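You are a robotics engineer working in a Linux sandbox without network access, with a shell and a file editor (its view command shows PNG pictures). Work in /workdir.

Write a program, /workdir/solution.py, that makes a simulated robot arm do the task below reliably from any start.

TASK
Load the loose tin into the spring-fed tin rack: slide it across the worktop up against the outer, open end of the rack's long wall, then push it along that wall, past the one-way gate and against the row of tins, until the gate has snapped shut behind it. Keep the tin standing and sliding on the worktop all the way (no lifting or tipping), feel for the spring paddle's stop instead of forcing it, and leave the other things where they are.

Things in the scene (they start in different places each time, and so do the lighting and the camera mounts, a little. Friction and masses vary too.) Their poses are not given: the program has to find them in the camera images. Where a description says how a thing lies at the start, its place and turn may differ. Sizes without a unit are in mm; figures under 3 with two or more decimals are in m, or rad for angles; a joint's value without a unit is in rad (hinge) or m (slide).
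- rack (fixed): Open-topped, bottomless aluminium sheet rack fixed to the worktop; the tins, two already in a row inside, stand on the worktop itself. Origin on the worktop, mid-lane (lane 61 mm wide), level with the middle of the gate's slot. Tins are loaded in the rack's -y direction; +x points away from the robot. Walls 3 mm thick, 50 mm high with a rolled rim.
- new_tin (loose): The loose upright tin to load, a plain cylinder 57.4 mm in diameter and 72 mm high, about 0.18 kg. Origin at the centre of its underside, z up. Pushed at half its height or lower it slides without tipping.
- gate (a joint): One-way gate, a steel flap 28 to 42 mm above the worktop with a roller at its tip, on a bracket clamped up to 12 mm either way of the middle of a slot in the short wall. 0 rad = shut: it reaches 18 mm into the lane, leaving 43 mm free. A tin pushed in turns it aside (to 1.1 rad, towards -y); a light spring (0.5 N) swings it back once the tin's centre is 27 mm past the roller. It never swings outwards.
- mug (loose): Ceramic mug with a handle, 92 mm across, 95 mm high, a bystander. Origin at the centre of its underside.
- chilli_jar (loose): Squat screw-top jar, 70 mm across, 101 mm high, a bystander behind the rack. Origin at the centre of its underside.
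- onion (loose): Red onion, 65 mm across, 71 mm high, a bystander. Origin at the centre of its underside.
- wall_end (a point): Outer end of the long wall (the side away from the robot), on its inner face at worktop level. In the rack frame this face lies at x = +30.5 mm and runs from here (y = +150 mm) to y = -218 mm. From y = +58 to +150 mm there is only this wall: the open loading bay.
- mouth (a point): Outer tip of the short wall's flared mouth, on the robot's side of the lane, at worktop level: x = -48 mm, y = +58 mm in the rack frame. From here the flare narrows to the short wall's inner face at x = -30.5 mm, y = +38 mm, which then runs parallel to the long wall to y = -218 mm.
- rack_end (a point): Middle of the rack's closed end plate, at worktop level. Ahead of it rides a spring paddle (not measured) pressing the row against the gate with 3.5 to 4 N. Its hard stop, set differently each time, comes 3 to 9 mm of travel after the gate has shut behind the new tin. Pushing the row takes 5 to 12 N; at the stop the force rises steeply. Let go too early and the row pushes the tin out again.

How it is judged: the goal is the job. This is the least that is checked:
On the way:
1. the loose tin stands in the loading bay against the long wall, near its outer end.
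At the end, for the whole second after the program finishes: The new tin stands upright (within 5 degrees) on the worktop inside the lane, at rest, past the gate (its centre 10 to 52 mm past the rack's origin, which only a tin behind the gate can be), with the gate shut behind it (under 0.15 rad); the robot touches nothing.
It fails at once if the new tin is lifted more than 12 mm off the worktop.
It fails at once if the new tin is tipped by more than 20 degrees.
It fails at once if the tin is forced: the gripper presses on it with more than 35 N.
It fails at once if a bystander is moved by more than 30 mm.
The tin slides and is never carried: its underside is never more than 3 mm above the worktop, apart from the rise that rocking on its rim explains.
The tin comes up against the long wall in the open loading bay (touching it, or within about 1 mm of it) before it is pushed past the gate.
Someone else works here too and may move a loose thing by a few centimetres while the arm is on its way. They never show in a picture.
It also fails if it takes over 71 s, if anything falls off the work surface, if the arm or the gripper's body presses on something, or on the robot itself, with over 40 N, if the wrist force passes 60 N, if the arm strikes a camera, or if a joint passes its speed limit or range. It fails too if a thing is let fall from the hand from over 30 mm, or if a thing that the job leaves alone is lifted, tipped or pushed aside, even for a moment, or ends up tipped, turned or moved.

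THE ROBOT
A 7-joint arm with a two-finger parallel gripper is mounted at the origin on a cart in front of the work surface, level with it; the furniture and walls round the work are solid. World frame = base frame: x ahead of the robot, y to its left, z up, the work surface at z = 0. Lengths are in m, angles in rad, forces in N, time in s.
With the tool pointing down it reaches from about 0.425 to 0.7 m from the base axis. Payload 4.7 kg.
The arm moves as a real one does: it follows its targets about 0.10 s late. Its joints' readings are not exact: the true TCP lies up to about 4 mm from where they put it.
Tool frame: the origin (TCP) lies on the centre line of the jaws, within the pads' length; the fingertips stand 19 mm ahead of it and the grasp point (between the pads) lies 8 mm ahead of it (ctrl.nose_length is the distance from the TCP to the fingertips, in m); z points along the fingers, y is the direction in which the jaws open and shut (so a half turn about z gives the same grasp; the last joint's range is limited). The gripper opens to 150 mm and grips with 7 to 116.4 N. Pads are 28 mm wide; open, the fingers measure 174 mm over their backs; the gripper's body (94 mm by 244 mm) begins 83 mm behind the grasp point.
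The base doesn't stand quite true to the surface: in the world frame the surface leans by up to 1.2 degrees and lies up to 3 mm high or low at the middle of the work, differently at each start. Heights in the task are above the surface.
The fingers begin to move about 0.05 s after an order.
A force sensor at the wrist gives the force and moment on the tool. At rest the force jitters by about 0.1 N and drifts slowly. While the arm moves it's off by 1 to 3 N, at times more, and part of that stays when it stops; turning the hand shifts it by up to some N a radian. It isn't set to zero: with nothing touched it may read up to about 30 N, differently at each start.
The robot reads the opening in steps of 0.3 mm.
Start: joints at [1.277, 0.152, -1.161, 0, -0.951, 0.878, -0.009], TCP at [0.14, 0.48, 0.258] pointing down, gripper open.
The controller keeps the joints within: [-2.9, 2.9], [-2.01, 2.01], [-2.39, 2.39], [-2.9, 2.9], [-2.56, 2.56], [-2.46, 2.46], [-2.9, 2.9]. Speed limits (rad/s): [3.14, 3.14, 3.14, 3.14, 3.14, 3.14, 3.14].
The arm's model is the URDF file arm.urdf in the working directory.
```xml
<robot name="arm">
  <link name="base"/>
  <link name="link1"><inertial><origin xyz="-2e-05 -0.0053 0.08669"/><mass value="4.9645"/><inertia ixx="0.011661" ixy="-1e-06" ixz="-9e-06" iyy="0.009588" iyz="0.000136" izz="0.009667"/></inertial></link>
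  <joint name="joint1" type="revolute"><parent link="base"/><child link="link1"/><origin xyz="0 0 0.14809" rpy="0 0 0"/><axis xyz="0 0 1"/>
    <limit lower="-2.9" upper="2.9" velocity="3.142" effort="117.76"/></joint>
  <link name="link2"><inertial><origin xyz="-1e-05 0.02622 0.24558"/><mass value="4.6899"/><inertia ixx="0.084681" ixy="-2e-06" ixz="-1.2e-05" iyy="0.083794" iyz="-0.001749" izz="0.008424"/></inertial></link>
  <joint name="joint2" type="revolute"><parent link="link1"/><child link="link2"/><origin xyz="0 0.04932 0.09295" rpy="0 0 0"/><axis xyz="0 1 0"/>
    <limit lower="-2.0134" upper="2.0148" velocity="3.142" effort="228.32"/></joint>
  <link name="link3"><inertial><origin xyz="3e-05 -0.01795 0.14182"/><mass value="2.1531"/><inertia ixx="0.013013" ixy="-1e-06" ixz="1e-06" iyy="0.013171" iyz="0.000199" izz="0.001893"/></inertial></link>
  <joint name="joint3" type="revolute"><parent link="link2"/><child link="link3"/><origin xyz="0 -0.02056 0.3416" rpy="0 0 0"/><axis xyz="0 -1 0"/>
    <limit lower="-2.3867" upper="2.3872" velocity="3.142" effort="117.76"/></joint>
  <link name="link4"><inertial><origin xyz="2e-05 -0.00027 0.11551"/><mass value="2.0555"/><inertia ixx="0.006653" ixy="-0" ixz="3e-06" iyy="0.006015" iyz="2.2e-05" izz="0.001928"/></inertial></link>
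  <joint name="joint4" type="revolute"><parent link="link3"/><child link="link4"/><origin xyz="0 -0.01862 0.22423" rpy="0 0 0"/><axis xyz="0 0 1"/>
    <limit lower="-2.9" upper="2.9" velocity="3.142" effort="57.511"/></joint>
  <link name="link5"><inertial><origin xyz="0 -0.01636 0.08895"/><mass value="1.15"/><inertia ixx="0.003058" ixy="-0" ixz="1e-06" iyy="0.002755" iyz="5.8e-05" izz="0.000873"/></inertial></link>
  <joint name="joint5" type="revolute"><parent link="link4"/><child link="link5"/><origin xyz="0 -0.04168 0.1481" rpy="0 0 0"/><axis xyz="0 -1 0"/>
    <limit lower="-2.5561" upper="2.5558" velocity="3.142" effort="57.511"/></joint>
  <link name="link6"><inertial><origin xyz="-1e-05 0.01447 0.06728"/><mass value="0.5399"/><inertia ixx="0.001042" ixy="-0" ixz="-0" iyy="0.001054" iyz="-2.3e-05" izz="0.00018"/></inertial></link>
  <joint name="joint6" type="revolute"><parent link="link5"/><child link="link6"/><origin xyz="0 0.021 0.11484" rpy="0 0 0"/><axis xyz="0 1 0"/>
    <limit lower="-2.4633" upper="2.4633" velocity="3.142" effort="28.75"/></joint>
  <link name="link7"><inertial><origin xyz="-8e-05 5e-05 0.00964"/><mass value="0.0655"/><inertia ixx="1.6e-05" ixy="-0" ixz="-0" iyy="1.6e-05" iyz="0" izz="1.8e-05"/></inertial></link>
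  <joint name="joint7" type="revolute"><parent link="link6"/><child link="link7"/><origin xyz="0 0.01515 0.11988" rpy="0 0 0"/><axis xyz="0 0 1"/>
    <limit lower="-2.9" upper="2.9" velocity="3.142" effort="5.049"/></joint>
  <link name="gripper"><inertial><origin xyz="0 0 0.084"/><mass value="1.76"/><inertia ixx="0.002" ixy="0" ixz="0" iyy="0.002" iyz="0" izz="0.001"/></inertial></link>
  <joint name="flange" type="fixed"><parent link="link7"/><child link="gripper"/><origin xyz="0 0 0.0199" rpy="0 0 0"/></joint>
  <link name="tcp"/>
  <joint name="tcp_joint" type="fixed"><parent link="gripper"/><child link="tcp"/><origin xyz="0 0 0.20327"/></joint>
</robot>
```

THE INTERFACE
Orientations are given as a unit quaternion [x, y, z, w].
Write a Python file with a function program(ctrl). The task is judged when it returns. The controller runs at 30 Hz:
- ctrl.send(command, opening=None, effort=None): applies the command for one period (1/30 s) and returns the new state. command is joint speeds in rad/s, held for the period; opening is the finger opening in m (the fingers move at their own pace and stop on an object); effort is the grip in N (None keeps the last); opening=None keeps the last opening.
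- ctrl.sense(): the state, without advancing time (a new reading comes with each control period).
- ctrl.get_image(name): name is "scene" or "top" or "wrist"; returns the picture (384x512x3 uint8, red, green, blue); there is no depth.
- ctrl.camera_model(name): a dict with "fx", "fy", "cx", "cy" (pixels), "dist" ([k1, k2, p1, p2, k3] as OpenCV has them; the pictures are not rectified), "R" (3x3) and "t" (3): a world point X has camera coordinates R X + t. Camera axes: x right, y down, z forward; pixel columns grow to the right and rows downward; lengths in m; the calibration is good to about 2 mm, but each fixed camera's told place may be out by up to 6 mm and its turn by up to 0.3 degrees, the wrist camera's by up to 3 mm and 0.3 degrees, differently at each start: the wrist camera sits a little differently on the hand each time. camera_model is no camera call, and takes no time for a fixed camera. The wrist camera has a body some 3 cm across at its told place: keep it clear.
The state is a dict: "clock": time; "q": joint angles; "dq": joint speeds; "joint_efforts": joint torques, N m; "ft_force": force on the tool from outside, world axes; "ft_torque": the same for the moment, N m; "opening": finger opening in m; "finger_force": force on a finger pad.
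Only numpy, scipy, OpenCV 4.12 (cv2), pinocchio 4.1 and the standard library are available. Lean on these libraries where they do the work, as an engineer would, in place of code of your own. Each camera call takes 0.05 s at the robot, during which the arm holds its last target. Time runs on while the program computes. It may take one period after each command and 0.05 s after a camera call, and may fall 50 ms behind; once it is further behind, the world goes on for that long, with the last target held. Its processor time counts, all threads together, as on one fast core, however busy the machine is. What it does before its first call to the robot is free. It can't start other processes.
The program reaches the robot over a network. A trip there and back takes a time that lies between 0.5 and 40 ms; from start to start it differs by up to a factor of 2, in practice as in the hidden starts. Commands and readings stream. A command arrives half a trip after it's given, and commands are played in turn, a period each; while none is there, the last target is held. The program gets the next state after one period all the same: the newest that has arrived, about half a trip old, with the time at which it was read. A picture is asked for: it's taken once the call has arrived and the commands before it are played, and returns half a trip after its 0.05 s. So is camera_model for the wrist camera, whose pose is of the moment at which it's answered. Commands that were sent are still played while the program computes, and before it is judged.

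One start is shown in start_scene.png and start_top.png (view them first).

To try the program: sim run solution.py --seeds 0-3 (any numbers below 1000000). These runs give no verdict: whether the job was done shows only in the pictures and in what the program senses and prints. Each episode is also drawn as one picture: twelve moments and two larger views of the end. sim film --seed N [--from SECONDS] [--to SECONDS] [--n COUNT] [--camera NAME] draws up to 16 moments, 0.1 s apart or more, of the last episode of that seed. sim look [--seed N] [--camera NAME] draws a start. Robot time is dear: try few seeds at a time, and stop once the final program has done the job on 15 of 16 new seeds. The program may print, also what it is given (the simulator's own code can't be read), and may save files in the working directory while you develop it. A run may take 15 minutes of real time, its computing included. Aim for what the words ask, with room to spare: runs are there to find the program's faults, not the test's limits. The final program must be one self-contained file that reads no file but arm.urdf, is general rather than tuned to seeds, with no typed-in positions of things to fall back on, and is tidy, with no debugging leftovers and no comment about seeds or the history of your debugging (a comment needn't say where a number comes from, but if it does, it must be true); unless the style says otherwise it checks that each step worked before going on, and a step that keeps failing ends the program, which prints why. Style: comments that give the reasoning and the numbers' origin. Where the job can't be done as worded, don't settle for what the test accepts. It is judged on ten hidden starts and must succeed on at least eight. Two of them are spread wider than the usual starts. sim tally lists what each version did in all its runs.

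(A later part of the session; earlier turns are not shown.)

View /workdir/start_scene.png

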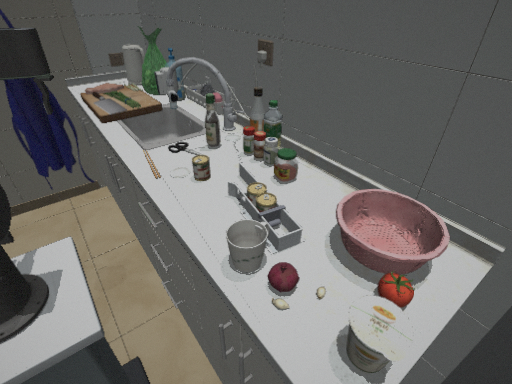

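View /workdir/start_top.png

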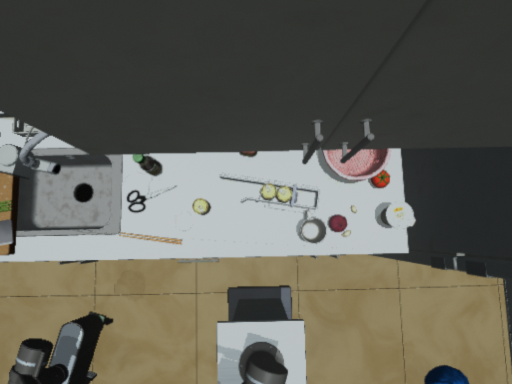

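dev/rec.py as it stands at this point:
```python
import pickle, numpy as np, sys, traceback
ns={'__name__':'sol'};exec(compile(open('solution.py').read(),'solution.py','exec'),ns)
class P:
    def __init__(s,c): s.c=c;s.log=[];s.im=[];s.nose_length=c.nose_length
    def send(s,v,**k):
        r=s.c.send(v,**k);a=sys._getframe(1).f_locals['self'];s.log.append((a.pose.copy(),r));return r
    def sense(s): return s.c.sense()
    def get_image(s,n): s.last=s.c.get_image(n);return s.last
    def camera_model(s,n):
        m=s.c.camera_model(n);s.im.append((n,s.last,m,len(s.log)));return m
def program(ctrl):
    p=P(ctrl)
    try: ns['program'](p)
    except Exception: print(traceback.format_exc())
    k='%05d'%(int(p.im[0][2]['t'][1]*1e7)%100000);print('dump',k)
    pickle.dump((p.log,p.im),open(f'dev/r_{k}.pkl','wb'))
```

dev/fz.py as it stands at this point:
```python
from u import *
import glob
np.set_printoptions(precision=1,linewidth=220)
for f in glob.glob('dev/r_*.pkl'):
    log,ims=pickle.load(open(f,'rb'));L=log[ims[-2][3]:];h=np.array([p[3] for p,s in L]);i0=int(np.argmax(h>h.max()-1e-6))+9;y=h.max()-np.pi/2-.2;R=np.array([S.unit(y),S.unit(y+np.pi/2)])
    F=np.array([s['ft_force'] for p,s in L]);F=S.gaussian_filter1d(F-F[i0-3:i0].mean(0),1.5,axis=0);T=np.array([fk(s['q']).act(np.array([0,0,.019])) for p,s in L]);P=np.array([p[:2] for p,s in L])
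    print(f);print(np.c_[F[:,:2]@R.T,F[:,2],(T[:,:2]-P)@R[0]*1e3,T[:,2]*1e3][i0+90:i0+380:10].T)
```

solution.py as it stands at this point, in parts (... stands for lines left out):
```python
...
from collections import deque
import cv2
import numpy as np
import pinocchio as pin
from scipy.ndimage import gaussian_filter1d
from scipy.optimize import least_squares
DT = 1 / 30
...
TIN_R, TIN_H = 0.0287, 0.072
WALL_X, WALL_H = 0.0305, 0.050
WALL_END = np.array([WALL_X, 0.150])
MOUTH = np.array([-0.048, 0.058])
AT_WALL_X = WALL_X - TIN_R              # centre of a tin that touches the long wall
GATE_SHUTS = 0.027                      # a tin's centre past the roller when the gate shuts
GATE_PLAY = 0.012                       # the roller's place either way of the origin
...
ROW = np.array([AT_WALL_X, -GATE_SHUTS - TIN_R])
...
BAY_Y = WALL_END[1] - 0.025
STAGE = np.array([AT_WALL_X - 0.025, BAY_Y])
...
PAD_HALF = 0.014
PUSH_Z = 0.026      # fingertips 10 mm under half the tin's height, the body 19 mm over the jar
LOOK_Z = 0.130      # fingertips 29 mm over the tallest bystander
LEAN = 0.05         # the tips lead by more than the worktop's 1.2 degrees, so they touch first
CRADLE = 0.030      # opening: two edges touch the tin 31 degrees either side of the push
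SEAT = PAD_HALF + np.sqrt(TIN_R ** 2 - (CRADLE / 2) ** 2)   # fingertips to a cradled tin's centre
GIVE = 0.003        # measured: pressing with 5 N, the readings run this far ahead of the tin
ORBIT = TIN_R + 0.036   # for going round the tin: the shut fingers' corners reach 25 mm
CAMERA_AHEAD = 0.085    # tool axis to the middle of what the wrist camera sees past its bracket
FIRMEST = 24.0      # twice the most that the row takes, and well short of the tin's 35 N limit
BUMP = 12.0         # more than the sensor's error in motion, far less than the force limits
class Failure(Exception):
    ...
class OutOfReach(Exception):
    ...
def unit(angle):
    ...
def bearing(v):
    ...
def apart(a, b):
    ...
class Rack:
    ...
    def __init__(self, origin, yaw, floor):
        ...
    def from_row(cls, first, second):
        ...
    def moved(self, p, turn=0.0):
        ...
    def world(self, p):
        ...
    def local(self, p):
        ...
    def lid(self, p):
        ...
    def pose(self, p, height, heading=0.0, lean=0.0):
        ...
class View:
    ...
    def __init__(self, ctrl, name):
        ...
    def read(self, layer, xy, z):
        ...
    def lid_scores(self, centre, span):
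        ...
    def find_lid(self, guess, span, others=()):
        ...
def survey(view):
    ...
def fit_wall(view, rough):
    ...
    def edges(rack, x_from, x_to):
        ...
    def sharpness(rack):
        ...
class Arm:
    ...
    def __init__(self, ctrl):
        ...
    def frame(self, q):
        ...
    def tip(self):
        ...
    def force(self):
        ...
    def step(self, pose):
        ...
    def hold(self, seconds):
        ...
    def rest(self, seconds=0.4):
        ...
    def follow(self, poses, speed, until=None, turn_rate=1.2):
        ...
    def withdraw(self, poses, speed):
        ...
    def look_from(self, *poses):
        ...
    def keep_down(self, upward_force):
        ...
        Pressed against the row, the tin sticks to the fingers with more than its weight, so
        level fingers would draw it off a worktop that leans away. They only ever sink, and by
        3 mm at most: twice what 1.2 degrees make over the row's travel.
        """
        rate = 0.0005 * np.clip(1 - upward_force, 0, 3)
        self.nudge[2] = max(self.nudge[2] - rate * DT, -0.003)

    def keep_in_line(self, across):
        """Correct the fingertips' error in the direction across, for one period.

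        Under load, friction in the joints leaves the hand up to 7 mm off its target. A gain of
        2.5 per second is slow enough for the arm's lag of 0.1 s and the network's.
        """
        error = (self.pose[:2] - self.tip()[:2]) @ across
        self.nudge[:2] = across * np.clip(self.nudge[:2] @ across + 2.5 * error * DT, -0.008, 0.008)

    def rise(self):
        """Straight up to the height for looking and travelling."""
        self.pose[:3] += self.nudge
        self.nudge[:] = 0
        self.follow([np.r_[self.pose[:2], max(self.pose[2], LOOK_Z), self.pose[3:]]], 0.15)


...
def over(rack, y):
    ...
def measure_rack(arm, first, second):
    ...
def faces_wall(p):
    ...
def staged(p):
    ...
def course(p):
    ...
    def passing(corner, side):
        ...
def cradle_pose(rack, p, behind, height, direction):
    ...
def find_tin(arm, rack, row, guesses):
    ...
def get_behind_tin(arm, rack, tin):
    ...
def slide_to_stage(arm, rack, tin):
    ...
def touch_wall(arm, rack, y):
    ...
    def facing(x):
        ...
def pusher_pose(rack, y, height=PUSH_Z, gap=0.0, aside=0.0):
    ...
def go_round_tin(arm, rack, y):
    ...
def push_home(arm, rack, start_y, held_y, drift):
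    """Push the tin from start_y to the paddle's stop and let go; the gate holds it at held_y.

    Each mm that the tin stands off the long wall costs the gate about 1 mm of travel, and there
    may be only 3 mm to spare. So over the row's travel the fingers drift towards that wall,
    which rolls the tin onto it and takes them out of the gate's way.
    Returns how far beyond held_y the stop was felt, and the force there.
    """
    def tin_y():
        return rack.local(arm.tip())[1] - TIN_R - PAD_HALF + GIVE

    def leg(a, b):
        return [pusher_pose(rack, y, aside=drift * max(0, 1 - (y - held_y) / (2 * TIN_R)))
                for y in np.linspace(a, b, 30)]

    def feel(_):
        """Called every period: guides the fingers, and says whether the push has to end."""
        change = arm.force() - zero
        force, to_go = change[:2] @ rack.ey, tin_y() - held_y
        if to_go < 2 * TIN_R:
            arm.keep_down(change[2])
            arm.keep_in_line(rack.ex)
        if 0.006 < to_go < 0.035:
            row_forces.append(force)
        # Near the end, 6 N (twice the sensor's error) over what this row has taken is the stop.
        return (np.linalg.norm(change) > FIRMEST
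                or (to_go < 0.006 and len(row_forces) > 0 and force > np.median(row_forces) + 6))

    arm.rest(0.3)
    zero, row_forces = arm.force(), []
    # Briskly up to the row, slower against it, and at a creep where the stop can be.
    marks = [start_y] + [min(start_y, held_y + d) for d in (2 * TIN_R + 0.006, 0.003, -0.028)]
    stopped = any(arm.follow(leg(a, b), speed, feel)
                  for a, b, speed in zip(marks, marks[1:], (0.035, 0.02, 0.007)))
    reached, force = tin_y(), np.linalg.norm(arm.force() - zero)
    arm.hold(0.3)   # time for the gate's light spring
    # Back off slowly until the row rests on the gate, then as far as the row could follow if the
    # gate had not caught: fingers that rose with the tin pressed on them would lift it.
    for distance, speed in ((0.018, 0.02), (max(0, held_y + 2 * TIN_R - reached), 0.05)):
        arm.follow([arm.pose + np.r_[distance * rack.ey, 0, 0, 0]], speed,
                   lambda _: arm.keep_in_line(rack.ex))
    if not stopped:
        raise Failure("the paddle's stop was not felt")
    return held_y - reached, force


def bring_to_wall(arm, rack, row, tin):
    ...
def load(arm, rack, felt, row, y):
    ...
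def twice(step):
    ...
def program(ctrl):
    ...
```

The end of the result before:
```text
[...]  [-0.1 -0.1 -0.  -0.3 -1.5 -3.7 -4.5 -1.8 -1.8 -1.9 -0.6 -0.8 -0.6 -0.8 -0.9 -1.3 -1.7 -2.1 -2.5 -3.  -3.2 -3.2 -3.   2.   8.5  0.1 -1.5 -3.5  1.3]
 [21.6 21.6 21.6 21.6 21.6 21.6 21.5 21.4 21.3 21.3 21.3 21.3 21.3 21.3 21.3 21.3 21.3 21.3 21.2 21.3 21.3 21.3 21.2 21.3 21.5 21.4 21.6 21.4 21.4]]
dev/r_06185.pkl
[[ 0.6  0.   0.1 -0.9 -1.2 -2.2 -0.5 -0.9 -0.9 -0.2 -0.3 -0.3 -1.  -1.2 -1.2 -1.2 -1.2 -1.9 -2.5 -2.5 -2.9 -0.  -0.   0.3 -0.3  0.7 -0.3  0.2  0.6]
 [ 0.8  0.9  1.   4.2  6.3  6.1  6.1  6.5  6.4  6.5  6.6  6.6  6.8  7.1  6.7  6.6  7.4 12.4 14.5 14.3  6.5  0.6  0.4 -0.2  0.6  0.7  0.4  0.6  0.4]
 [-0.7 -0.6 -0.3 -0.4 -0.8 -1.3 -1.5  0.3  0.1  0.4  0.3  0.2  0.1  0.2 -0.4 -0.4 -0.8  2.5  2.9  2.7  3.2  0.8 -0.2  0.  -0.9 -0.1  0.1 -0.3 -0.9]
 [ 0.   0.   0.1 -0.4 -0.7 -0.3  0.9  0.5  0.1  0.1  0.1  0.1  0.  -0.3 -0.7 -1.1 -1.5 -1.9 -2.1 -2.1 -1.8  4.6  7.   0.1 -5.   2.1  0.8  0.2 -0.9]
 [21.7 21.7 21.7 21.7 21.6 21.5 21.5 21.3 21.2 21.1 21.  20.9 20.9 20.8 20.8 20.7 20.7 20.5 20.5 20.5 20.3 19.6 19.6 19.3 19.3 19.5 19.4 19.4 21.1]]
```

```bash
cd /workdir; python3 - <<'E'
s=open('solution.py').read()
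def rep(a,b):
    global s
    assert s.count(a)==1,(a,s.count(a)); s=s.replace(a,b)
def cut(a,b,new):
    global s
    i=s.index(a);j=s.index(b,i) if b else len(s)
    s=s[:i]+new+s[j:]
cut("    def keep_in_line","        self.follow([np.r_[self.pose[:2], max",'''    def keep_in_line(self, across, side_force):
        """Correct the fingertips' error in the direction across, for one period.

        Under load, friction in the joints leaves the hand up to 7 mm off its target. A gain of
        2.5 per second is slow enough for the arm's lag of 0.1 s and the network's. Once the hand
        presses that way with 2 N the tin is on the wall, and more would only jam it there.
        """
        shift = self.nudge[:2] @ across
        wanted = shift + 2.5 * DT * (self.pose[:2] - self.tip()[:2]) @ across
        allowed = max(0, shift + 0.003 * DT * (2 - side_force))
        self.nudge[:2] = across * np.clip(min(wanted, allowed), -0.006, 0.006)

    def absorb_nudge(self):
        """Take the corrections into the present pose, so that later poses are free of them."""
        self.pose[:3] += self.nudge
        self.nudge[:] = 0

    def rise(self):
        """Straight up to the height for looking and travelling."""
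''')
rep("            arm.keep_in_line(rack.ex)\n","            arm.keep_in_line(rack.ex, -change[:2] @ rack.ex)\n")
rep("(y - held_y) / (2 * TIN_R)))","(y - held_y) / (3 * TIN_R)))")
rep("So over the row's travel the fingers drift","So over the last three radii the fingers drift")
cut("    for distance, speed in","    if not stopped:",'''    line = arm.pose[:2].copy()
    arm.absorb_nudge()
    for back, speed in ((0.018, 0.02), (0.018 + max(0, held_y + 2 * TIN_R - reached), 0.05)):
        arm.withdraw([np.r_[line + back * rack.ey, arm.pose[2:]]], speed)
''')
open('solution.py','w').write(s)
E
rm dev/r_*; sim run dev/rec.py --seeds 1,5,10,103; python3 dev/fz.py
```

```text
seed 1: ran (45.3 s, 0.21 s of it while the program computed)
  peaks (forces smoothed over 0.04 s; joint_speed as a share of its limit): {'wrist_N': 14.85, 'joint_speed': 0.4}
  printed:
    Done: the gate holds the tin 26 mm past the rack's origin; the stop was felt 12 mm further in, at 14 N.
    dump 02687
seed 5: ran (41.81 s, 0.23 s of it while the program computed)
  peaks (forces smoothed over 0.04 s; joint_speed as a share of its limit): {'wrist_N': 13.8, 'joint_speed': 0.31}
  printed:
    Done: the gate holds the tin 28 mm past the rack's origin; the stop was felt 3 mm further in, at 12 N.
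    dump 06185
seed 10: ran (40.45 s, 0.23 s of it while the program computed)
  peaks (forces smoothed over 0.04 s; joint_speed as a share of its limit): {'wrist_N': 13.35, 'joint_speed': 0.31}
  printed:
    Done: the gate holds the tin 34 mm past the rack's origin; the stop was felt 6 mm further in, at 12 N.
    dump 65056
seed 103: ran (43.5 s, 0.18 s of it while the program computed)
  peaks (forces smoothed over 0.04 s; joint_speed as a share of its limit): {'wrist_N': 15.25, 'joint_speed': 0.32}; upsets: ['new_tin was moved 18 mm at 1.9 s']
  printed:
    Done: the gate holds the tin 34 mm past the rack's origin; the stop was felt 6 mm further in, at 14 N.
    dump 36563
seed 1 drawn, picture: /workdir/pics/film_37_1.png
seed 5 drawn, picture: /workdir/pics/film_37_5.png
seed 10 drawn, picture: /workdir/pics/film_37_10.png
seed 103 drawn, picture: /workdir/pics/film_37_103.png
4 run
dev/r_02687.pkl
[[-0.7 -0.2 -0.  -0.8 -1.4 -0.7 -0.5 -0.5 -1.2 -1.2 -1.  -1.  -1.2 -1.5 -1.7 -2.  -2.  -2.  -2.1 -2.2 -2.6 -3.3 -3.4 -3.4 -1.   0.  -0.1  0.4  0.7]
 [ 0.8  0.5  0.7  1.4  5.5  5.7  6.3  6.3  6.9  6.5  6.5  6.4  6.5  6.8  6.4  6.5  6.6  6.3  6.6  6.7  8.7 13.6 14.1 13.5  1.9  1.7  0.1 -0.3  0.5]
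 [ 0.1  0.4  0.3  0.7  1.3  0.4  0.7  0.4  1.1  0.9  0.8  1.7  1.5  1.5  1.6  1.8  2.3  1.9  2.   2.1  2.6  3.4  3.5  3.4  0.5  0.4  0.3  0.1 -0.4]
 [-1.1 -1.1 -1.5 -2.  -0.6  0.2  0.3  0.3 -0.   0.5 -0.  -0.  -0.1 -0.1 -0.2 -0.2 -0.2 -0.1 -0.2 -0.2 -0.5 -0.8 -0.8 -0.8 -0.1  0.9  0.7  0.7  1.1]
 [23.9 23.8 23.8 23.8 23.6 23.6 23.5 23.5 23.5 23.5 23.4 23.4 23.4 23.4 23.4 23.3 23.3 23.3 23.3 23.3 23.3 23.3 23.3 23.3 23.3 23.4 23.4 23.4 23.4]]
dev/r_65056.pkl
[[-0.1  0.1 -0.  -0.1 -0.9 -0.4 -0.9 -0.4 -0.6 -0.2 -0.  -0.4 -0.  -0.  -0.4 -0.4 -0.1 -0.5 -0.7 -1.7 -2.1 -2.1  0.  -0.2 -0.1 -0.5 -0.   0.2 -0.3]
 [ 0.6  0.4  0.4  1.2  3.9  5.8  5.8  6.3  6.   6.1  6.1  6.2  5.8  6.1  5.8  5.8  5.7  6.   6.7 11.7 13.5 13.4  4.5  0.6  0.1  0.3  0.4  0.   0.1]
 [-0.3 -0.5 -0.   0.3 -0.2 -0.1  0.3  0.1  0.6  0.4  0.3  0.4  0.7  0.8  0.8  1.4  1.1  1.3  1.4  1.5  1.5  1.5  0.7  0.1  0.1  0.3  0.4  0.3  0.3]
 [-0.2 -0.   0.4  0.  -0.1  0.2  0.1  0.1  0.1  0.1  0.1 -0.   0.3  0.1 -0.1 -0.1 -0.1 -0.1 -0.1 -0.3 -0.3  0.1 -0.2 -1.8 -0.1  0.3  0.2  0.3  0.4]
 [23.5 23.5 23.6 23.6 23.6 23.5 23.5 23.4 23.4 23.3 23.3 23.3 23.2 23.2 23.2 23.2 23.2 23.1 23.1 23.1 23.2 23.2 23.1 22.2 22.2 22.4 22.4 22.4 22.4]]
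dev/r_36563.pkl
[[ 0.1  0.6  0.1  0.3 -0.8 -1.3 -1.9 -2.  -1.7 -2.3 -2.  -1.8 -2.4 -2.4 -2.  -1.4 -2.5 -2.3 -1.6 -2.8 -3.3 -3.2 -2.4  0.   0.7  0.2 -0.  -0.1  0.4]
 [ 0.1  0.2  0.1  1.   5.2  6.   6.7  7.1  7.1  7.3  7.7  6.8  7.   7.1  6.6  6.1  6.8  7.   7.2 12.1 14.7 14.6  8.7  2.3  0.2 -0.1 -0.2  0.3  0.3]
 [-0.7 -0.7 -0.2 -0.4 -0.1  1.2  1.3  1.7  1.9  2.5  2.3  2.2  2.2  2.   1.8  0.7  1.9  1.6  1.4  2.4  3.   3.   1.9 -0.3 -0.3 -0.2 -0.7  0.2 -0.5]
 [-0.5 -0.6 -0.4 -1.1 -3.1 -5.4 -5.6 -5.4 -5.7 -5.8 -6.1 -6.2 -6.3 -6.5 -6.8 -7.1 -7.3 -7.2 -7.5 -7.8 -8.  -8.  -7.9 -4.4 -0.4 -0.2  0.2  0.5  0. ]
 [21.5 21.6 21.6 21.6 21.5 21.5 21.5 21.5 21.5 21.5 21.5 21.4 21.4 21.3 21.4 21.3 21.2 21.1 21.1 21.1 21.1 21.1 21.1 21.3 21.6 21.4 21.3 21.4 21.4]]
dev/r_06185.pkl
[[ 0.4 -0.2 -0.2 -1.  -0.5 -1.4 -0.6 -0.9 -0.8 -0.1 -0.2  0.4  0.3  0.4  0.3 -0.1 -0.1 -0.6 -1.2 -1.1  0.2 -0.2 -0.1  0.3 -0.   0.3 -0.2  0.3  0.5]
 [ 0.8  0.9  1.1  4.9  6.2  6.2  6.4  6.4  6.3  6.4  6.5  6.   6.   6.   5.8  6.   6.5 11.  13.9 13.9  8.   1.7  0.5 -0.2  0.6  0.6  0.4  0.7  0.4]
 [-0.8 -0.6 -0.4 -0.1 -0.6 -0.4 -0.8 -0.2 -0.3  0.2  0.1 -0.  -0.   0.3  0.2  0.7  0.6  0.8  1.   0.9  0.5  1.4 -0.2 -0.1 -0.8  0.   0.1 -0.4 -0.4]
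 [-0.5 -0.  -0.3 -0.2 -0.2  0.1  0.1  0.2  0.1  0.1  0.1  0.3  0.3  0.1  0.  -0.1 -0.1 -0.1 -0.2  0.3  0.1 -2.5 -0.7 -0.1  0.   0.   0.1  0.1 -0.4]
 [21.7 21.7 21.7 21.8 21.7 21.6 21.4 21.3 21.2 21.1 21.  20.9 20.9 20.8 20.8 20.7 20.7 20.7 20.7 20.7 20.7 20.5 19.8 19.9 20.  20.  20.  20.  20.6]]
```

```bash
cd /workdir; python3 - <<'E'
s=open('solution.py').read()
def cut(a,b,new):
    global s
    i=s.index(a);j=s.index(b,i) if b else len(s)
    s=s[:i]+new+s[j:]
cut("        Under load, friction","    def absorb_nudge",'''        Under load, friction in the joints leaves the hand up to 8 mm off its target. A gain of
        2.5 per second is slow enough for the arm's lag of 0.1 s and the network's. Once the hand
        presses that way with 2 N the tin is on the wall, and more would only jam it there; more
        is allowed only as the fingers fall over 1.5 mm behind, towards the gate.
        """
        shift, error = self.nudge[:2] @ across, (self.pose[:2] - self.tip()[:2]) @ across
        spare_force = 2 + 2000 * max(0, error - 0.0015) - side_force
        wanted = shift + 2.5 * error * DT
        allowed = max(0, shift + 0.003 * spare_force * DT)
        self.nudge[:2] = across * np.clip(min(wanted, allowed), -0.008, 0.008)

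''')
open('solution.py','w').write(s)
E
rm dev/r_*; sim run dev/rec.py --seeds 103,8,9; python3 dev/fz.py
```

```text
seed 103: ran (43.51 s, 0.16 s of it while the program computed)
  peaks (forces smoothed over 0.04 s; joint_speed as a share of its limit): {'wrist_N': 15.38, 'joint_speed': 0.32}; upsets: ['new_tin was moved 18 mm at 1.9 s']
  printed:
    Done: the gate holds the tin 34 mm past the rack's origin; the stop was felt 5 mm further in, at 14 N.
    dump 36563
seed 8: ran (44.28 s, 0.17 s of it while the program computed)
  peaks (forces smoothed over 0.04 s; joint_speed as a share of its limit): {'wrist_N': 14.02, 'joint_speed': 0.4}; upsets: ['new_tin was moved 16 mm at 2.9 s']
  printed:
    Done: the gate holds the tin 34 mm past the rack's origin; the stop was felt 8 mm further in, at 13 N.
    dump 40690
seed 9: ran (44.68 s, 0.19 s of it while the program computed)
  peaks (forces smoothed over 0.04 s; joint_speed as a share of its limit): {'wrist_N': 15.23, 'joint_speed': 0.42}; upsets: ['new_tin was moved 22 mm at 2.7 s']
  printed:
    Done: the gate holds the tin 15 mm past the rack's origin; the stop was felt 6 mm further in, at 14 N.
    dump 31068
seed 8 drawn, picture: /workdir/pics/film_40_8.png
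seed 9 drawn, picture: /workdir/pics/film_40_9.png
seed 103 drawn, picture: /workdir/pics/film_40_103.png
3 run
dev/r_31068.pkl
[[-0.4 -0.2 -0.8 -2.6 -3.  -3.4 -2.2 -0.8 -1.2 -1.3 -2.  -2.4 -1.7 -2.6 -1.8 -2.3 -2.  -2.6 -3.  -3.1 -2.9 -0.5 -0.1  0.1  0.2 -0.3  0.3  0.3  0.1]
 [ 0.7  1.3  5.2  7.7  8.1  8.   7.9  7.5  7.2  7.3  7.2  7.5  7.3  7.6  7.   7.6  7.3 10.2 14.5 14.8 14.1  1.9  0.3 -0.  -0.5  0.1  0.4 -0.2  0.3]
 [ 1.1  0.9  1.   2.3  2.5  2.8  1.4  0.9  1.3  1.3  2.   2.2  2.2  2.4  1.9  2.5  2.   2.5  3.1  3.2  3.   0.9  0.4  0.3  0.   0.1  0.3  0.2  0.6]
 [-0.1 -0.3 -0.4 -1.5 -1.9 -2.  -1.8 -1.6 -1.9 -1.6 -0.8 -0.8 -0.9 -0.8 -0.9 -0.9 -0.8 -1.  -1.2 -5.2 -4.1 -2.2  0.   0.3  0.3 -1.8 -0.5  0.1 -0.1]
 [23.6 23.5 23.6 23.6 23.6 23.6 23.6 23.6 23.7 23.7 23.6 23.6 23.7 23.7 23.7 23.7 23.7 23.7 23.8 23.8 23.8 23.7 23.6 23.7 23.7 23.1 23.5 23.5 23.6]]
dev/r_40690.pkl
[[ 0.3  0.4 -0.1 -0.1 -2.2 -2.6 -1.8 -0.7 -0.3 -0.1 -0.5 -0.7 -1.1 -0.8 -1.3 -1.3 -1.2 -1.6 -1.7 -1.9 -2.5 -2.5 -2.5 -1.1 -0.5 -0.  -0.  -0.5  0.1]
 [ 0.3  0.1  0.1  0.2  5.5  6.3  6.5  6.1  5.6  6.6  6.3  5.9  6.   5.7  6.2  6.1  5.9  6.3  6.6  7.5 12.3 13.5 13.5  3.5  1.  -0.1 -0.4  0.7  0.8]
 [-0.1  0.2  0.2  0.1  1.7  1.7  1.5  0.4  0.5  1.3  1.   1.6  1.4  1.4  1.7  1.9  1.9  2.1  2.2  2.2  3.3  3.3  3.3  1.5  0.2  0.4  0.3  0.6  0.2]
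 [-0.4 -0.7 -0.7 -1.4 -2.1 -0.8 -1.1  0.1  0.4  0.1  0.2 -0.   0.1 -0.1 -0.2 -0.1 -0.1 -0.1 -0.1 -0.1 -0.4 -0.5 -0.7 -0.3  0.6  0.4  0.2 -0.1  0.1]
 [24.  24.  24.  24.  24.  23.9 23.9 23.9 23.8 23.8 23.8 23.8 23.8 23.8 23.8 23.8 23.8 23.8 23.8 23.8 23.8 23.8 23.8 23.8 23.8 23.9 23.8 23.3 23.6]]
dev/r_36563.pkl
[[-0.3  0.  -0.1 -0.2 -1.  -2.7 -3.3 -2.4 -1.8 -1.8 -1.4 -2.1 -2.4 -2.3 -1.8 -2.6 -2.2 -1.7 -2.4 -2.7 -3.2 -3.3 -2.5 -0.5  0.3 -0.   0.1  0.2  0.1]
 [ 0.1 -0.3 -0.1  0.7  5.1  6.6  6.7  6.9  7.2  6.8  7.3  6.8  7.   7.   6.4  7.1  6.7  6.4  7.3 11.9 14.6 14.7  9.5  1.3 -0.3 -0.5 -1.2  0.1  0.3]
 [-0.6 -0.5 -0.2 -0.2 -0.2  2.3  2.1  1.6  1.1  0.9  1.5  2.1  1.8  1.5  1.4  2.   1.5  1.6  2.2  2.6  3.2  3.1  2.2  0.7 -0.3 -0.2 -0.6 -0.3 -0.2]
 [-0.6 -0.6 -0.4 -1.1 -3.  -4.9 -2.  -1.8 -1.2 -0.8 -0.6 -0.5 -0.4 -0.6 -0.8 -1.  -1.1 -1.4 -1.5 -1.8 -2.  -7.5 -5.4 -0.1  0.1 -0.1 -0.  -0.4 -3.1]
 [21.6 21.6 21.6 21.5 21.5 21.5 21.3 21.3 21.3 21.3 21.3 21.3 21.3 21.3 21.3 21.3 21.3 21.3 21.3 21.3 21.3 21.3 21.3 21.3 21.4 21.4 21.4 21.4 21.4]]
```

```bash
cd /workdir; grep -n "print\|seed" solution.py; awk 'length>100{print FILENAME": "FNR}' solution.py; python3 - <<'E'
import ast,re
s=open('solution.py').read();t=ast.parse(s)
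n=[x.name for x in ast.walk(t) if isinstance(x,(ast.FunctionDef,ast.ClassDef))]+re.findall(r'^([A-Z_]+) =',s,re.M)
print([x for x in n if len(re.findall(r'\b'+x+r'\b',s))<2])
E
sim run solution.py --seeds 200-203; sim run solution.py --seeds 204-207
```

```text
586:            print(f"Trying again: {why}.")
608:            print(f"Done: the gate holds the tin {-1000 * y:.0f} mm past the rack's origin; "
613:        print("Trying again: the tin is not behind the gate.")
623:        print(f"Trying again: {why}.")
635:        print(f"Gave up: {why}.")
['program']
seed 200: ran (46.39 s, 0.2 s of it while the program computed)
  peaks (forces smoothed over 0.04 s; joint_speed as a share of its limit): {'wrist_N': 15.08, 'joint_speed': 0.41}
  printed:
    Done: the gate holds the tin 21 mm past the rack's origin; the stop was felt 9 mm further in, at 14 N.
seed 201: ran (45.46 s, 0.12 s of it while the program computed)
  peaks (forces smoothed over 0.04 s; joint_speed as a share of its limit): {'wrist_N': 14.27, 'joint_speed': 0.41}
  printed:
    Done: the gate holds the tin 25 mm past the rack's origin; the stop was felt 3 mm further in, at 12 N.
seed 202: ran (43.23 s, 0.18 s of it while the program computed)
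  peaks (forces smoothed over 0.04 s; joint_speed as a share of its limit): {'wrist_N': 13.94, 'joint_speed': 0.37}
  printed:
    Done: the gate holds the tin 25 mm past the rack's origin; the stop was felt 8 mm further in, at 12 N.
seed 203: ran (45.88 s, 0.11 s of it while the program computed)
  peaks (forces smoothed over 0.04 s; joint_speed as a share of its limit): {'wrist_N': 16.43, 'joint_speed': 0.38}; upsets: ['new_tin was moved 23 mm at 6.9 s']
  printed:
    Done: the gate holds the tin 19 mm past the rack's origin; the stop was felt 4 mm further in, at 15 N.
seed 200 drawn, picture: /workdir/pics/film_44_200.png
seed 201 drawn, picture: /workdir/pics/film_44_201.png
seed 202 drawn, picture: /workdir/pics/film_44_202.png
seed 203 drawn, picture: /workdir/pics/film_44_203.png
4 run
seed 204: ran (43.13 s, 0.21 s of it while the program computed)
  peaks (forces smoothed over 0.04 s; joint_speed as a share of its limit): {'wrist_N': 14.49, 'joint_speed': 0.37}
  printed:
    Done: the gate holds the tin 33 mm past the rack's origin; the stop was felt 6 mm further in, at 13 N.
seed 205: ran (44.07 s, 0.18 s of it while the program computed)
  peaks (forces smoothed over 0.04 s; joint_speed as a share of its limit): {'wrist_N': 15.08, 'joint_speed': 0.31}; upsets: ['new_tin was moved 21 mm at 2.6 s']
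  printed:
    Done: the gate holds the tin 35 mm past the rack's origin; the stop was felt 5 mm further in, at 14 N.
seed 206: ran (46.68 s, 0.23 s of it while the program computed)
  peaks (forces smoothed over 0.04 s; joint_speed as a share of its limit): {'wrist_N': 15.69, 'joint_speed': 0.39}; upsets: ['new_tin was moved 22 mm at 7.2 s']
  printed:
    Done: the gate holds the tin 38 mm past the rack's origin; the stop was felt 5 mm further in, at 15 N.
seed 207: ran (39.28 s, 0.18 s of it while the program computed)
  peaks (forces smoothed over 0.04 s; joint_speed as a share of its limit): {'wrist_N': 14.47, 'joint_speed': 0.3}; upsets: ['new_tin was moved 16 mm at 2.3 s']
  printed:
    Done: the gate holds the tin 25 mm past the rack's origin; the stop was felt 5 mm further in, at 14 N.
seed 204 drawn, picture: /workdir/pics/film_48_204.png
seed 205 drawn, picture: /workdir/pics/film_48_205.png
seed 206 drawn, picture: /workdir/pics/film_48_206.png
seed 207 drawn, picture: /workdir/pics/film_48_207.png
4 run
```

```bash
cd /workdir; sim run solution.py --seeds 208-211; sim run solution.py --seeds 212-215; python3 -c "
from dev.u import *
import glob
F=[cv2.imread(glob.glob(f'pics/film_*_{s}.png')[0]) for s in range(200,216)]
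cv2.imwrite('dev/m.png',tile([f[675:895,110:590] for f in F],4))
cv2.imwrite('dev/m2.png',tile([cv2.resize(np.hstack([f[40:200,90:250],f[490:650,990:1150]]),None,fx=1.5,fy=1.5,interpolation=2) for f in F],4))
"; sim tally | tail -30
```

View /workdir/dev/m.png

View /workdir/dev/m2.png

```text
seed 208: ran (44.27 s, 0.12 s of it while the program computed)
  peaks (forces smoothed over 0.04 s; joint_speed as a share of its limit): {'wrist_N': 13.15, 'joint_speed': 0.35}
  printed:
    Done: the gate holds the tin 18 mm past the rack's origin; the stop was felt 6 mm further in, at 12 N.
seed 209: ran (42.55 s, 0.12 s of it while the program computed)
  peaks (forces smoothed over 0.04 s; joint_speed as a share of its limit): {'wrist_N': 14.07, 'joint_speed': 0.38}
  printed:
    Done: the gate holds the tin 19 mm past the rack's origin; the stop was felt 7 mm further in, at 13 N.
seed 210: ran (46.66 s, 0.24 s of it while the program computed)
  peaks (forces smoothed over 0.04 s; joint_speed as a share of its limit): {'wrist_N': 16.62, 'joint_speed': 0.41}; upsets: ['new_tin was moved 23 mm at 2.7 s']
  printed:
    Done: the gate holds the tin 17 mm past the rack's origin; the stop was felt 7 mm further in, at 14 N.
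seed 211: ran (44.35 s, 0.12 s of it while the program computed)
  peaks (forces smoothed over 0.04 s; joint_speed as a share of its limit): {'wrist_N': 13.64, 'joint_speed': 0.31}; upsets: ['new_tin was moved 22 mm at 2.5 s']
  printed:
    Done: the gate holds the tin 15 mm past the rack's origin; the stop was felt 6 mm further in, at 12 N.
seed 208 drawn, picture: /workdir/pics/film_52_208.png
seed 209 drawn, picture: /workdir/pics/film_52_209.png
seed 210 drawn, picture: /workdir/pics/film_52_210.png
seed 211 drawn, picture: /workdir/pics/film_52_211.png
4 run
seed 212: ran (46.18 s, 0.18 s of it while the program computed)
  peaks (forces smoothed over 0.04 s; joint_speed as a share of its limit): {'wrist_N': 14.84, 'joint_speed': 0.41}
  printed:
    Done: the gate holds the tin 31 mm past the rack's origin; the stop was felt 6 mm further in, at 14 N.
seed 213: ran (42.76 s, 0.27 s of it while the program computed)
  peaks (forces smoothed over 0.04 s; joint_speed as a share of its limit): {'wrist_N': 13.93, 'joint_speed': 0.37}
  printed:
    Done: the gate holds the tin 17 mm past the rack's origin; the stop was felt 9 mm further in, at 12 N.
seed 214: ran (43.28 s, 0.19 s of it while the program computed)
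  peaks (forces smoothed over 0.04 s; joint_speed as a share of its limit): {'wrist_N': 13.73, 'joint_speed': 0.38}; upsets: ['new_tin was moved 24 mm at 2.1 s']
  printed:
    Done: the gate holds the tin 19 mm past the rack's origin; the stop was felt 4 mm further in, at 12 N.
seed 215: ran (44.33 s, 0.18 s of it while the program computed)
  peaks (forces smoothed over 0.04 s; joint_speed as a share of its limit): {'wrist_N': 14.12, 'joint_speed': 0.4}; upsets: ['new_tin was moved 25 mm at 2.3 s']
  printed:
    Done: the gate holds the tin 34 mm past the rack's origin; the stop was felt 8 mm further in, at 14 N.
seed 212 drawn, picture: /workdir/pics/film_56_212.png
seed 213 drawn, picture: /workdir/pics/film_56_213.png
seed 214 drawn, picture: /workdir/pics/film_56_214.png
seed 215 drawn, picture: /workdir/pics/film_56_215.png
4 run
version 1, dev/probe0.py: 1 runs, on seeds 0; peak wrist force 0 N, highest fall 0 mm, largest shift of a thing to be left alone 0 mm
version 2, dev/probe1.py: 1 runs, on seeds 0; peak wrist force 4 N, highest fall 0 mm, largest shift of a thing to be left alone 0 mm
version 3, dev/probe2.py: 4 runs, on seeds 2-4,11; peak wrist force 5 N, highest fall 0 mm, largest shift of a thing to be left alone 0 mm
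version 4, dev/rec.py: 2 runs, on seeds 0-1; peak wrist force 13 N, highest fall 0 mm, largest shift of a thing to be left alone 59 mm
version 5, dev/rec.py: 20 runs, on seeds 0-6,8-10,103; peak wrist force 17 N, highest fall 0 mm, largest shift of a thing to be left alone 59 mm
version 6, dev/rec2.py: 3 runs, on seeds 7,9,11; peak wrist force 14 N, highest fall 0 mm, largest shift of a thing to be left alone 57 mm
version 7, dev/fault1.py: 1 runs, on seeds 8; peak wrist force 13 N, highest fall 11 mm, largest shift of a thing to be left alone 57 mm
version 8, dev/fault2.py: 1 runs, on seeds 5; peak wrist force 14 N, highest fall 0 mm, largest shift of a thing to be left alone 57 mm
version 9, dev/rec3.py: 3 runs, on seeds 5,10-11; peak wrist force 16 N, highest fall 0 mm, largest shift of a thing to be left alone 58 mm
version 10, solution.py: 4 runs, on seeds 100-103; peak wrist force 22 N, highest fall 0 mm, largest shift of a thing to be left alone 58 mm
version 11, solution.py as it stands: 16 runs, on seeds 200-215; peak wrist force 17 N, highest fall 0 mm, largest shift of a thing to be left alone 58 mm
```

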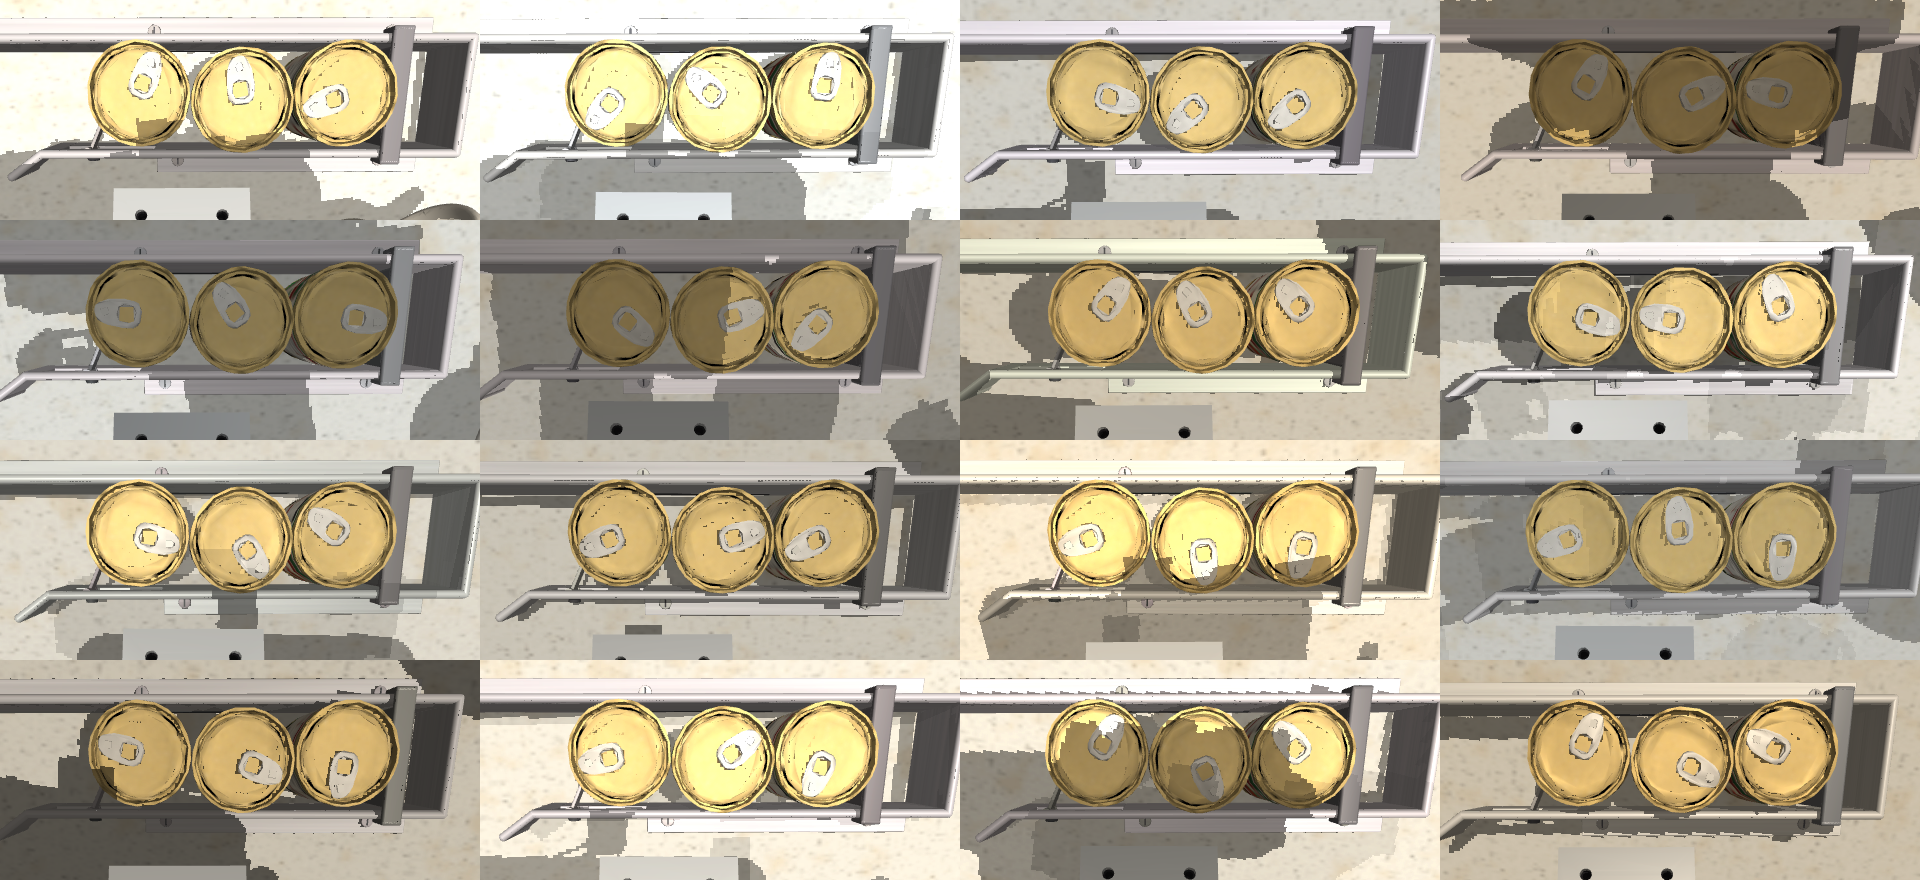

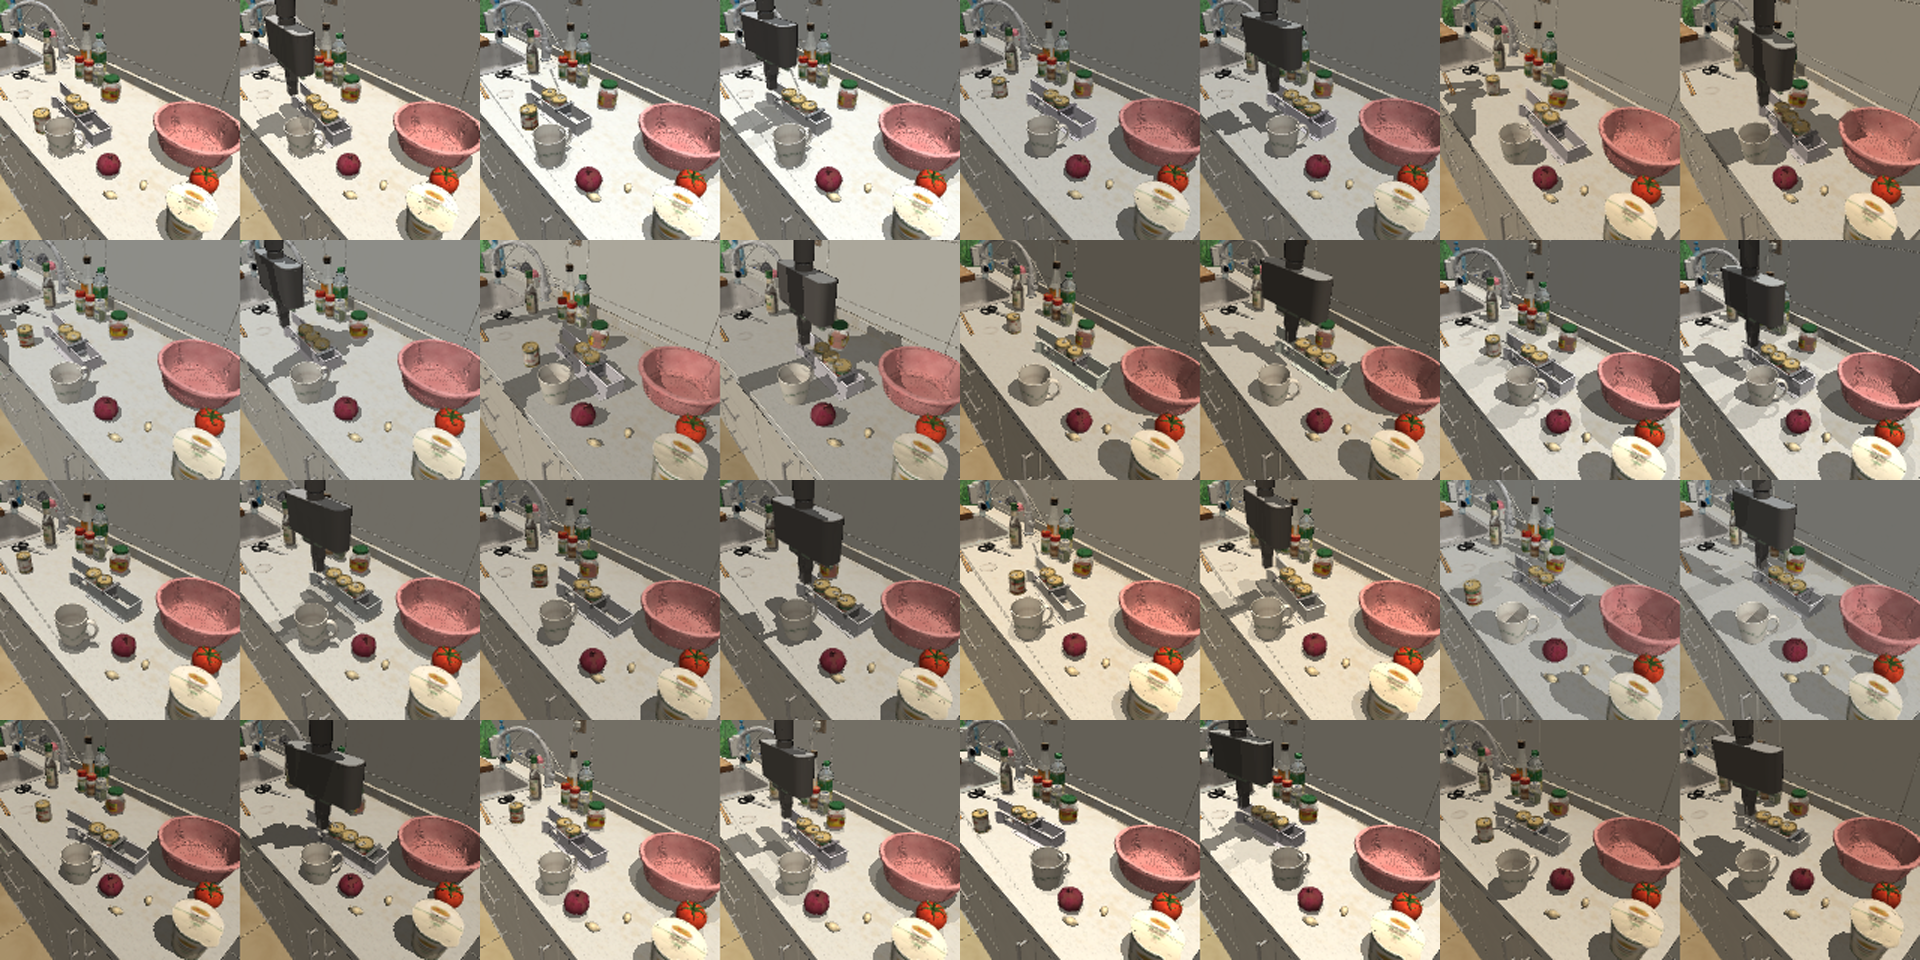

